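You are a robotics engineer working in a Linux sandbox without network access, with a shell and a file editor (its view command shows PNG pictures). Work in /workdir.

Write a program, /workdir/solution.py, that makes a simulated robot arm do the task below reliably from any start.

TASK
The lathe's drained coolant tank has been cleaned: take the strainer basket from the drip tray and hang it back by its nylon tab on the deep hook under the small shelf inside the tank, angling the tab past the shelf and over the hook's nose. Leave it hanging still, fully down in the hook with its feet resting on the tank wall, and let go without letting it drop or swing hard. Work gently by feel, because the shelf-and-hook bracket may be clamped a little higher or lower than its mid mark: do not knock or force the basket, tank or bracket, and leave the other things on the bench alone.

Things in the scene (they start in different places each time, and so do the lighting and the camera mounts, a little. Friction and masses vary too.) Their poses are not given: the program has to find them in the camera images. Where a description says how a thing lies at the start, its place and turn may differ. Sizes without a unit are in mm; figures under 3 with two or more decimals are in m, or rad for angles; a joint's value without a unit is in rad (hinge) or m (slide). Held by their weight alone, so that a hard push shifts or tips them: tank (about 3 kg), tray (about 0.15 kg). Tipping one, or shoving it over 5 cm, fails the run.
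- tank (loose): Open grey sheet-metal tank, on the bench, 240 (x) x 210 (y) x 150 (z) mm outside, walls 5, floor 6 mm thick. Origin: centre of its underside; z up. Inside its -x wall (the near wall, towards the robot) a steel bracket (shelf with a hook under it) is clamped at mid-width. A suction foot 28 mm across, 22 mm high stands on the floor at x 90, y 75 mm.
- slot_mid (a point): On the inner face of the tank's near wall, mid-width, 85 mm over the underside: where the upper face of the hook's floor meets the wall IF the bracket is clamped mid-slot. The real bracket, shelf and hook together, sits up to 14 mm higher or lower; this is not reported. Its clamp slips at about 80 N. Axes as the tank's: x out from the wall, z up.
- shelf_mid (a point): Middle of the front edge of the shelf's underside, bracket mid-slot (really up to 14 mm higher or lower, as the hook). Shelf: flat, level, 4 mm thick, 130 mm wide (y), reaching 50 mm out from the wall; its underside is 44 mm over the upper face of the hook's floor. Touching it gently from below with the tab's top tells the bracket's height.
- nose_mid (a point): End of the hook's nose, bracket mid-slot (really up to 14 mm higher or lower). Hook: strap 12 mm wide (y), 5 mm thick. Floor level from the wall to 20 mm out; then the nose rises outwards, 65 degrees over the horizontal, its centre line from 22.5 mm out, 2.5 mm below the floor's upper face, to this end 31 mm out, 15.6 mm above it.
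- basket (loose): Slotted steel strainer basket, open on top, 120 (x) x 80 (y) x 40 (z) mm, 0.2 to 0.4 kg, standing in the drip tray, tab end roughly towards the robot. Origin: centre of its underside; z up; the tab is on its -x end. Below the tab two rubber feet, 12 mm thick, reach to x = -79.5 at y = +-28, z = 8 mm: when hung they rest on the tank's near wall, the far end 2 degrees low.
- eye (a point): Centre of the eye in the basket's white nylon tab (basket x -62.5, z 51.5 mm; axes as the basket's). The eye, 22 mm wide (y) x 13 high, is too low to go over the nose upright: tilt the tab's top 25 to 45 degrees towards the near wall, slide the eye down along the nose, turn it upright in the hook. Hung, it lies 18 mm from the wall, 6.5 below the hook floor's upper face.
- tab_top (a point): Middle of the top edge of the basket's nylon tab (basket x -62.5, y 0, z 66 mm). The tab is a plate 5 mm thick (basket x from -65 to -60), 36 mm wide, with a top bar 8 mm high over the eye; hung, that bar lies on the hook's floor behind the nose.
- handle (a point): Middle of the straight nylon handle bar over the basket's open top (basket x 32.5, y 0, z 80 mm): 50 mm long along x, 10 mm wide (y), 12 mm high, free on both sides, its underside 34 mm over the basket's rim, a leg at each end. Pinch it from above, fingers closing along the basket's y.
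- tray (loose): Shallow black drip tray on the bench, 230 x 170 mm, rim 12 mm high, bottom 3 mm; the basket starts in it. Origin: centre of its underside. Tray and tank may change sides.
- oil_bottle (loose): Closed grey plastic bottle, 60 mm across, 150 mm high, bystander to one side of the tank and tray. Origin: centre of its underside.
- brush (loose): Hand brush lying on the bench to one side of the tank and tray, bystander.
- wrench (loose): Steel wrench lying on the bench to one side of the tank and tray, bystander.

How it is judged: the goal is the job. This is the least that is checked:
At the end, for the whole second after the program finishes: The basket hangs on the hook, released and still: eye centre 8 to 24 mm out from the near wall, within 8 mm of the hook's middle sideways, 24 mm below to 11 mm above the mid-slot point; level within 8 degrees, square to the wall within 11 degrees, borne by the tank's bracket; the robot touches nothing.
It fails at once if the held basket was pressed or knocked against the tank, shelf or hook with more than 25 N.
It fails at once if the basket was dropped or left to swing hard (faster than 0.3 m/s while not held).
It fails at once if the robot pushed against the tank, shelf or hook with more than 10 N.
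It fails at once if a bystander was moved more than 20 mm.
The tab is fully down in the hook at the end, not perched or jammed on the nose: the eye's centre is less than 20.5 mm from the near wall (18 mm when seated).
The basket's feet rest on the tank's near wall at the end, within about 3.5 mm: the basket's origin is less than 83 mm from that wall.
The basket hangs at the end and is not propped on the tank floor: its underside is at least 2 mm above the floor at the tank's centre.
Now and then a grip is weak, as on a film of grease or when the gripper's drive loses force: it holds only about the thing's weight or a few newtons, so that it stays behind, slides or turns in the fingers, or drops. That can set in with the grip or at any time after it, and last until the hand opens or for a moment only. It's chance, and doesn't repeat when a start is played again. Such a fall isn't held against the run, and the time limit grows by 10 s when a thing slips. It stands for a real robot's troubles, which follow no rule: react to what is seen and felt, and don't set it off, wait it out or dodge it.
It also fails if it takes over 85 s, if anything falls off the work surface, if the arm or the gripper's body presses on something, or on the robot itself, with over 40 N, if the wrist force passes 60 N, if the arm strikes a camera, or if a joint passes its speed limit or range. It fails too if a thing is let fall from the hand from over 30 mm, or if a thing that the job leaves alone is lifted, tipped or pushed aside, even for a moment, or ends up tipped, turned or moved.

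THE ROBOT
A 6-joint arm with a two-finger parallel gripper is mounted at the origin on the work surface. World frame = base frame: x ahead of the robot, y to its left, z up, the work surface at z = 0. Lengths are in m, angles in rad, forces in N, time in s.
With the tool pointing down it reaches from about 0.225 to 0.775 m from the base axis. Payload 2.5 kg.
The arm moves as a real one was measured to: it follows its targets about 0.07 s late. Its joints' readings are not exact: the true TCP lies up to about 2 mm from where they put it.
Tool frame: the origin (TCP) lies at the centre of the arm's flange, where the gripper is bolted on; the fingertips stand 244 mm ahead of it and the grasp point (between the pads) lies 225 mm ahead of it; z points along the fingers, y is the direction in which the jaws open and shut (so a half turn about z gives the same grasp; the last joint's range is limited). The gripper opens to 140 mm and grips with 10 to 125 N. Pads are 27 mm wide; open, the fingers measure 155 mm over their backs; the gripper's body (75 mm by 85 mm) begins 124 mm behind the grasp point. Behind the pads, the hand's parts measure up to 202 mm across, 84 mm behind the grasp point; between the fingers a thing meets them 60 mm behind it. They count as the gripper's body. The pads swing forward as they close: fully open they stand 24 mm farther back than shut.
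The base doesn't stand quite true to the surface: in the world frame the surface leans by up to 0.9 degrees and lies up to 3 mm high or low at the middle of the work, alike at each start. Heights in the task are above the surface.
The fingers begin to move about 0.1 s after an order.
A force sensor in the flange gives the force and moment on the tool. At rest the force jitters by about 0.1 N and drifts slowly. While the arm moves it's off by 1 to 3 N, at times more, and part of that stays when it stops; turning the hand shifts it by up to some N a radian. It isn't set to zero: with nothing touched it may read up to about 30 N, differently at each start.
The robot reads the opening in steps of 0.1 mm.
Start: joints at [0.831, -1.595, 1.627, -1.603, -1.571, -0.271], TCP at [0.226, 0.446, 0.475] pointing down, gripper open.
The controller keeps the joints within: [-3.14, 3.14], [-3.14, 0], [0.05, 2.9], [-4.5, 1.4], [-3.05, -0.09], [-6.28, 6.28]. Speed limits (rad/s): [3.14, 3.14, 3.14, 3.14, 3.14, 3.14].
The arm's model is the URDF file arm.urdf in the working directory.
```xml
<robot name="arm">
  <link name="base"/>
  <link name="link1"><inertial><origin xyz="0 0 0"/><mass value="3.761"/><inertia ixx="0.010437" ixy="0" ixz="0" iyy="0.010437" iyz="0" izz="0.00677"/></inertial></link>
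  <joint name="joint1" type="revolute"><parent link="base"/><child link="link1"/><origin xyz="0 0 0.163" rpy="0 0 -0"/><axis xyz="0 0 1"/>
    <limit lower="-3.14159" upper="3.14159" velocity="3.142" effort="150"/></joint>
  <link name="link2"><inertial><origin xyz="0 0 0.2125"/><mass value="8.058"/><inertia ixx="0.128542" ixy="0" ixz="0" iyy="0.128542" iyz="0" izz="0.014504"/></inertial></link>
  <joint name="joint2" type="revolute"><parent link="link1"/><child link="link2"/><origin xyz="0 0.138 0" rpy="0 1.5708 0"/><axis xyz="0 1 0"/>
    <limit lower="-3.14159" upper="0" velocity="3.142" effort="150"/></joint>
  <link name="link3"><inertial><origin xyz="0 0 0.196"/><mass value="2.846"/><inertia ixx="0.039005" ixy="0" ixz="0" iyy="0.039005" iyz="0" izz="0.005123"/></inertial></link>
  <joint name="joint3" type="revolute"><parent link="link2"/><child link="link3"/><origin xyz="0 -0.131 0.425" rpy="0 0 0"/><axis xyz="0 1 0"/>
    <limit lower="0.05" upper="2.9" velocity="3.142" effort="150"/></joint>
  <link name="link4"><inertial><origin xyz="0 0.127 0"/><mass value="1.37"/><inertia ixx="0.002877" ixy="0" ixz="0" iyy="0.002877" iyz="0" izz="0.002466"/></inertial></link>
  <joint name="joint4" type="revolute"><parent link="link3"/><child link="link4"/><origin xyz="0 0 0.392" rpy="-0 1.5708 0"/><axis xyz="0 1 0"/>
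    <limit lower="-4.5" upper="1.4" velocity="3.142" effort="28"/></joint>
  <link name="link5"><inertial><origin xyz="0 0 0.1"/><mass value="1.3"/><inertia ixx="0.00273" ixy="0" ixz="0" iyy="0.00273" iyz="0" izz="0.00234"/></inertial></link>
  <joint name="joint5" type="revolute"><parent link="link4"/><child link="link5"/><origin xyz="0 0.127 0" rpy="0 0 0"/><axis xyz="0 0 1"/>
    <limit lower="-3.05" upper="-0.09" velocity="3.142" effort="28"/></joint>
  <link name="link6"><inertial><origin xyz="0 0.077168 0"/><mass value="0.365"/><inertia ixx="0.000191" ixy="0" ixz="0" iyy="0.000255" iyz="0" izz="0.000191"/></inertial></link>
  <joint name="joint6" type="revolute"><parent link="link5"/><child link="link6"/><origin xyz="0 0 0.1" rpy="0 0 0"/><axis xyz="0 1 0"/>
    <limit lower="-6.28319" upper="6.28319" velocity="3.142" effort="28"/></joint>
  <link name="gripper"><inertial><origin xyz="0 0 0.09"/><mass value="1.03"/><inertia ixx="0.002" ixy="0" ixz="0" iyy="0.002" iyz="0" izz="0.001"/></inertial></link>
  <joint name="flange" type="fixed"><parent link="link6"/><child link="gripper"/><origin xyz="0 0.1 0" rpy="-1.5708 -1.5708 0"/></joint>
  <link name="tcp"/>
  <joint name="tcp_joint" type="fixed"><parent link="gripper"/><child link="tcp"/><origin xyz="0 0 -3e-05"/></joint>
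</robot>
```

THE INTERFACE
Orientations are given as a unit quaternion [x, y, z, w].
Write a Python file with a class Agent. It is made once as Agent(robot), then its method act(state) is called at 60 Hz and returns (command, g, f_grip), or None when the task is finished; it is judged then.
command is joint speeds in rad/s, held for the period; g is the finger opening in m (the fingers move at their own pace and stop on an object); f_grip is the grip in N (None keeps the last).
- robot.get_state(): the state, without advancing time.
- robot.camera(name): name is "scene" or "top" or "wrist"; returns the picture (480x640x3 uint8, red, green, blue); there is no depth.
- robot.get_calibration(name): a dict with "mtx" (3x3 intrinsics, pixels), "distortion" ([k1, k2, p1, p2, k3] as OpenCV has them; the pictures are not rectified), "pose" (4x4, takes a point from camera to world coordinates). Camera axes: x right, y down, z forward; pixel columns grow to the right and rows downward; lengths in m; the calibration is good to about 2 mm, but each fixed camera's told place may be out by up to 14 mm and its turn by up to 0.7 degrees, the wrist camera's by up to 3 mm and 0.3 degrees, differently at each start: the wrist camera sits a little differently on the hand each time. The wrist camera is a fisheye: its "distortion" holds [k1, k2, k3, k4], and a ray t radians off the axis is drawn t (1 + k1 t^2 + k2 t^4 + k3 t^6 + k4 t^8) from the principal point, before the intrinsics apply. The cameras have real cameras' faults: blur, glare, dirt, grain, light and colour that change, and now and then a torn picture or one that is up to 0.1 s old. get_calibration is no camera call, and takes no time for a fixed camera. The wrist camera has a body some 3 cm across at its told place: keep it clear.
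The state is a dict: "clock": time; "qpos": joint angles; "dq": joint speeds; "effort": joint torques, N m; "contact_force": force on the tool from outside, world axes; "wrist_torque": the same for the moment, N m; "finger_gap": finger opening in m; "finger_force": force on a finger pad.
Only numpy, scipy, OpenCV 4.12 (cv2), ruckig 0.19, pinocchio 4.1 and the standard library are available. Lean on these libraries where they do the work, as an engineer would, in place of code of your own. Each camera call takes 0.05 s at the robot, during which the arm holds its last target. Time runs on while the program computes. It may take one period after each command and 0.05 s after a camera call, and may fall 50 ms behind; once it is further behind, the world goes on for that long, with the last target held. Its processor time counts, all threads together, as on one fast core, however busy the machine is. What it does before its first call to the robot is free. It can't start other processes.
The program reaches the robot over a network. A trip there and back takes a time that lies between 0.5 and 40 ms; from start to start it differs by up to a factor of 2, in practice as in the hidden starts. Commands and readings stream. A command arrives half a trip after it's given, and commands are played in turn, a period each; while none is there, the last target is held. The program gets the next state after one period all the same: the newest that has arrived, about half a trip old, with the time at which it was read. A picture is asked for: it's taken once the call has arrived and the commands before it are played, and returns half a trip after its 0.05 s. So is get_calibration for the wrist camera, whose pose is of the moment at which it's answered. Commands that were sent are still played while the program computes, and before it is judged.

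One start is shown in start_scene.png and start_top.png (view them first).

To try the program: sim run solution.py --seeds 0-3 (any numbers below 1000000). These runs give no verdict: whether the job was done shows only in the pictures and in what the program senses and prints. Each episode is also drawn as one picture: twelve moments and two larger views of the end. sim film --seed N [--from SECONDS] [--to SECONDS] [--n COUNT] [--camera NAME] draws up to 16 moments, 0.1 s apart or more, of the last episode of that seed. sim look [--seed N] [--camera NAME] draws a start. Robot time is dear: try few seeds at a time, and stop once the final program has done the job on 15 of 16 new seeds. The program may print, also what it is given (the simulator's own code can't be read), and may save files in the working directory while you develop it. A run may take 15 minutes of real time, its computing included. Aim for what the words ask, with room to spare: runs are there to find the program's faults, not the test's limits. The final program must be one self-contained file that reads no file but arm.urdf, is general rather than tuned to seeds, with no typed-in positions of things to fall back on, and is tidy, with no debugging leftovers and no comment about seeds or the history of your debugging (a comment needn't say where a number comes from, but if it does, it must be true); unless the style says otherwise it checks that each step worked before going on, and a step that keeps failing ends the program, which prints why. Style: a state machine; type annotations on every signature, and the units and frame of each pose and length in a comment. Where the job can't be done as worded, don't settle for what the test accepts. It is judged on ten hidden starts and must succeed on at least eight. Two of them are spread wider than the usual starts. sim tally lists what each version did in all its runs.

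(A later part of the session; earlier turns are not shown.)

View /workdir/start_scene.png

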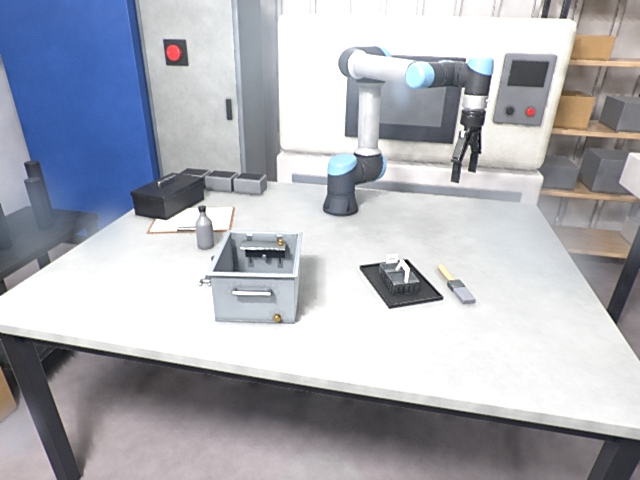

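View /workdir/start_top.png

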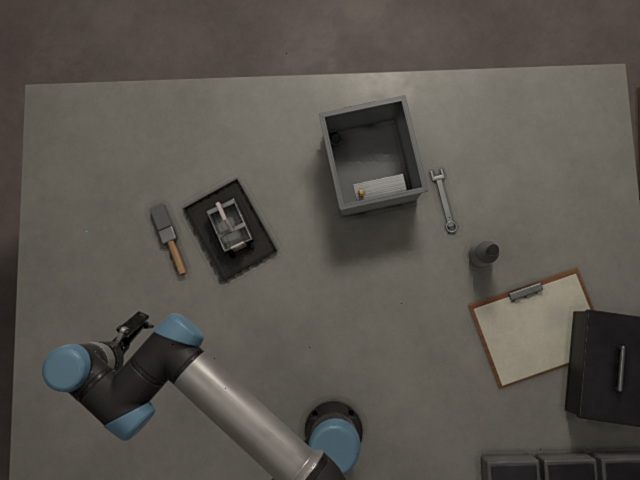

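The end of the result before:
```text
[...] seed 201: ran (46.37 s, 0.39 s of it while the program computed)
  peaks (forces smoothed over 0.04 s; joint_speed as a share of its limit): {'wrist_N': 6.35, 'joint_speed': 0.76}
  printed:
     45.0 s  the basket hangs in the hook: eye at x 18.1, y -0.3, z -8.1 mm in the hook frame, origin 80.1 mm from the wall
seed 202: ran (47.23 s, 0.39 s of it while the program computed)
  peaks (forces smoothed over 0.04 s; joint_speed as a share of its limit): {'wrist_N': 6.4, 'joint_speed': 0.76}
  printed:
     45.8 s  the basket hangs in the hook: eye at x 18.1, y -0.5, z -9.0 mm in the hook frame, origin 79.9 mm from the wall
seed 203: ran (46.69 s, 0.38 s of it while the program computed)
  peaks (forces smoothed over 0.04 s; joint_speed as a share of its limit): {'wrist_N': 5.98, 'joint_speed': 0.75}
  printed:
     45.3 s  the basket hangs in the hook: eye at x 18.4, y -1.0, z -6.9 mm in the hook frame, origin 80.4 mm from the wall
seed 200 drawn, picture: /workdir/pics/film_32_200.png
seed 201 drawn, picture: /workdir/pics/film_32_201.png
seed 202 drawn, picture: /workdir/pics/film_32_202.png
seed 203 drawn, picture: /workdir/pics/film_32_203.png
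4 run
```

```bash
cd /workdir; sim run solution.py --seeds 204-209 | grep -Ev "s  (SURVEY|MEASURE_TANK|FIND_BASKET|APPROACH|PINCH|LIFT|HOIST|CARRY|ENTER|FEEL_SHELF|THREAD|SEAT|RELEASE|INSPECT)$"
```

```text
seed 204: ran (47.16 s, 0.37 s of it while the program computed)
  peaks (forces smoothed over 0.04 s; joint_speed as a share of its limit): {'wrist_N': 6.37, 'joint_speed': 0.76}
  printed:
     45.8 s  the basket hangs in the hook: eye at x 18.6, y -0.9, z -9.0 mm in the hook frame, origin 80.7 mm from the wall
seed 205: ran (54.47 s, 0.42 s of it while the program computed)
  peaks (forces smoothed over 0.04 s; joint_speed as a share of its limit): {'wrist_N': 6.98, 'joint_speed': 0.76}
  printed:
     12.3 s  the force on the pads has fallen to 94 N
     12.3 s  RECOVER
     12.7 s  SET_DOWN
     53.0 s  the basket hangs in the hook: eye at x 19.0, y -0.5, z -8.3 mm in the hook frame, origin 80.4 mm from the wall
seed 206: ran (46.87 s, 0.38 s of it while the program computed)
  peaks (forces smoothed over 0.04 s; joint_speed as a share of its limit): {'wrist_N': 6.42, 'joint_speed': 0.76}
  printed:
     45.5 s  the basket hangs in the hook: eye at x 18.4, y -0.9, z -7.2 mm in the hook frame, origin 80.5 mm from the wall
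seed 207: ran (47.25 s, 0.38 s of it while the program computed)
  peaks (forces smoothed over 0.04 s; joint_speed as a share of its limit): {'wrist_N': 6.3, 'joint_speed': 0.76}
  printed:
     45.8 s  the basket hangs in the hook: eye at x 18.3, y -0.7, z -6.8 mm in the hook frame, origin 79.8 mm from the wall
seed 208: ran (47.13 s, 0.38 s of it while the program computed)
  peaks (forces smoothed over 0.04 s; joint_speed as a share of its limit): {'wrist_N': 7.05, 'joint_speed': 0.75}
  printed:
     45.7 s  the basket hangs in the hook: eye at x 18.3, y -0.4, z -7.4 mm in the hook frame, origin 79.8 mm from the wall
seed 209: ran (47.16 s, 0.38 s of it while the program computed)
  peaks (forces smoothed over 0.04 s; joint_speed as a share of its limit): {'wrist_N': 6.89, 'joint_speed': 0.76}
  printed:
     45.8 s  the basket hangs in the hook: eye at x 18.1, y -0.2, z -7.7 mm in the hook frame, origin 80.1 mm from the wall
seed 204 drawn, picture: /workdir/pics/film_38_204.png
seed 205 drawn, picture: /workdir/pics/film_38_205.png
seed 206 drawn, picture: /workdir/pics/film_38_206.png
seed 207 drawn, picture: /workdir/pics/film_38_207.png
seed 208 drawn, picture: /workdir/pics/film_38_208.png
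seed 209 drawn, picture: /workdir/pics/film_38_209.png
6 run
```

```bash
cd /workdir; sim run solution.py --seeds 210-215 | grep -Ev "s  (SURVEY|MEASURE_TANK|FIND_BASKET|APPROACH|PINCH|LIFT|HOIST|CARRY|ENTER|FEEL_SHELF|THREAD|SEAT|RELEASE|INSPECT)$"; sim film --seed 204 --from 28 --to 47 --n 12 --camera scene
```

```text
seed 210: ran (46.59 s, 0.37 s of it while the program computed)
  peaks (forces smoothed over 0.04 s; joint_speed as a share of its limit): {'wrist_N': 7.1, 'joint_speed': 0.76}
  printed:
     45.2 s  the basket hangs in the hook: eye at x 17.6, y -0.0, z -8.4 mm in the hook frame, origin 80.1 mm from the wall
seed 211: ran (48.63 s, 0.39 s of it while the program computed)
  peaks (forces smoothed over 0.04 s; joint_speed as a share of its limit): {'wrist_N': 5.37, 'joint_speed': 0.76}
  printed:
     11.7 s  the grip is weak: 63 N
     47.2 s  the basket hangs in the hook: eye at x 18.0, y -0.8, z -7.5 mm in the hook frame, origin 80.1 mm from the wall
seed 212: ran (50.27 s, 0.39 s of it while the program computed)
  peaks (forces smoothed over 0.04 s; joint_speed as a share of its limit): {'wrist_N': 6.43, 'joint_speed': 0.76}
  printed:
     12.2 s  the grip is weak: 20 N
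     13.6 s  the grip is weak: 12 N
     48.9 s  the basket hangs in the hook: eye at x 17.9, y -0.2, z -7.6 mm in the hook frame, origin 79.7 mm from the wall
seed 213: ran (53.66 s, 0.53 s of it while the program computed)
  peaks (forces smoothed over 0.04 s; joint_speed as a share of its limit): {'wrist_N': 7.06, 'joint_speed': 0.76}
  printed:
     11.8 s  the force on the pads has fallen to 17 N
     11.8 s  RECOVER
     12.2 s  SET_DOWN
     52.2 s  the basket hangs in the hook: eye at x 17.7, y -0.0, z -8.7 mm in the hook frame, origin 80.2 mm from the wall
seed 214: ran (47.58 s, 0.38 s of it while the program computed)
  peaks (forces smoothed over 0.04 s; joint_speed as a share of its limit): {'wrist_N': 5.33, 'joint_speed': 0.76}
  printed:
     46.2 s  the basket hangs in the hook: eye at x 18.6, y -1.0, z -8.1 mm in the hook frame, origin 79.6 mm from the wall
seed 215: ran (47.0 s, 0.39 s of it while the program computed)
  peaks (forces smoothed over 0.04 s; joint_speed as a share of its limit): {'wrist_N': 5.36, 'joint_speed': 0.76}
  printed:
     45.6 s  the basket hangs in the hook: eye at x 18.8, y -0.9, z -7.6 mm in the hook frame, origin 80.3 mm from the wall
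seed 210 drawn, picture: /workdir/pics/film_44_210.png
seed 211 drawn, picture: /workdir/pics/film_44_211.png
seed 212 drawn, picture: /workdir/pics/film_44_212.png
seed 213 drawn, picture: /workdir/pics/film_44_213.png
seed 214 drawn, picture: /workdir/pics/film_44_214.png
seed 215 drawn, picture: /workdir/pics/film_44_215.png
6 run
picture: /workdir/pics/part_1_204.png
```

```bash
cd /workdir; python - <<'E'
import cv2,glob,numpy as np
o=[]
for s in range(200,216):
    I=cv2.imread(glob.glob(f'pics/film_*_{s}.png')[0]);c=cv2.resize(I[800:960,215:375],(400,400),interpolation=cv2.INTER_CUBIC)
    cv2.putText(c,str(s),(5,20),0,.7,(0,255,255),2);o.append(c)
cv2.imwrite('m.png',np.vstack([np.hstack(o[i:i+4]) for i in range(0,16,4)]))
E
sim tally | tail -40; grep -n -i -E "dbg|seed|debug" solution.py; rm -f o[0-9]* looks.txt; wc -l solution.py
```

View /workdir/m.png

View /workdir/pics/part_1_204.png

```text
versions 1-6: 14 runs
version 7, dev/f_11.py: 1 runs, on seeds 11; peak wrist force 7 N, highest fall 36 mm, largest shift of a thing to be left alone 0 mm
version 8, dev/f_12.py: 1 runs, on seeds 12; peak wrist force 6 N, highest fall 92 mm, largest shift of a thing to be left alone 0 mm
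version 9, dev/f_14.py: 1 runs, on seeds 14; peak wrist force 6 N, highest fall 30 mm, largest shift of a thing to be left alone 0 mm
version 10, dev/f_15.py: 1 runs, on seeds 15; peak wrist force 7 N, highest fall 157 mm, largest shift of a thing to be left alone 2 mm
version 11, dev/f_13.py: 1 runs, on seeds 13; peak wrist force 7 N, highest fall 0 mm, largest shift of a thing to be left alone 0 mm
version 12, dev/logged.py: 4 runs, on seeds 107,138,149,156; peak wrist force 7 N, highest fall 0 mm, largest shift of a thing to be left alone 0 mm
version 13, dev/f_16.py: 1 runs, on seeds 16; peak wrist force 6 N, highest fall 0 mm, largest shift of a thing to be left alone 0 mm
version 14, dev/f_17.py: 1 runs, on seeds 17; peak wrist force 7 N, highest fall 0 mm, largest shift of a thing to be left alone 5 mm
version 15, dev/f_jam.py: 1 runs, on seeds 18; peak wrist force 11 N, highest fall 0 mm, largest shift of a thing to be left alone 0 mm
version 16, dev/f_19.py: 1 runs, on seeds 19; peak wrist force 6 N, highest fall 109 mm, largest shift of a thing to be left alone 0 mm
version 17, dev/f_jam.py: 1 runs, on seeds 18; peak wrist force 6 N, highest fall 0 mm, largest shift of a thing to be left alone 0 mm
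version 18, solution.py as it stands: 16 runs, on seeds 200-215; peak wrist force 7 N, highest fall 0 mm, largest shift of a thing to be left alone 0 mm
1103 solution.py
```

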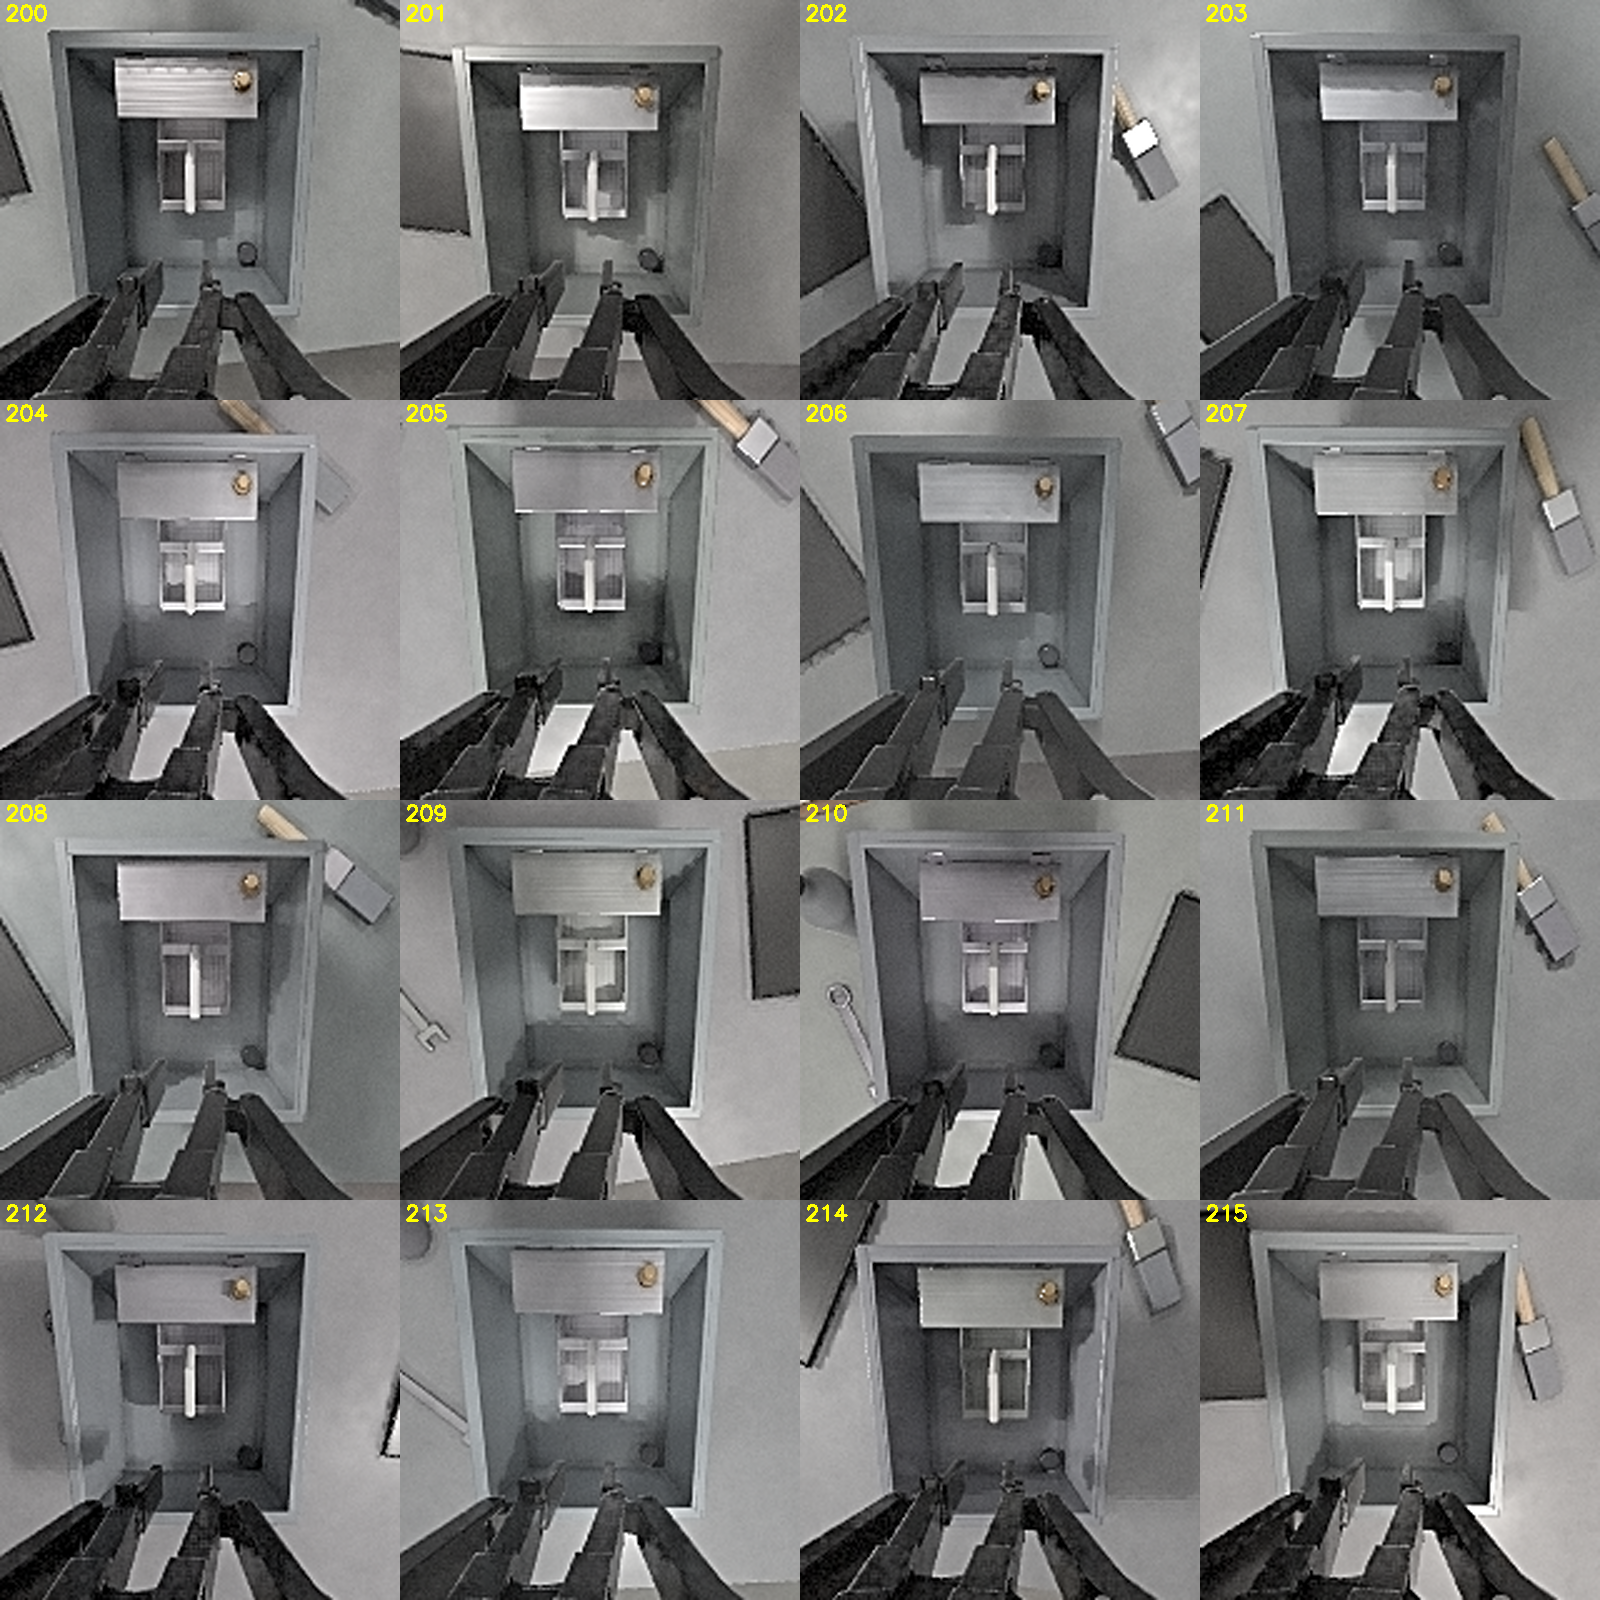

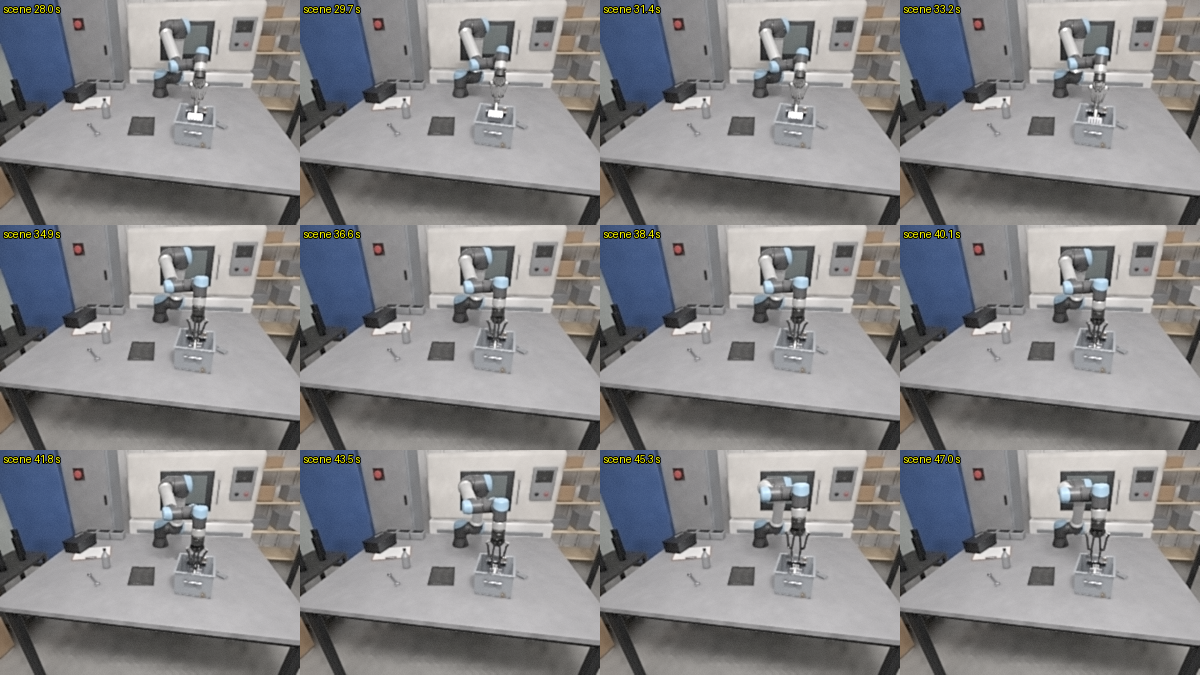

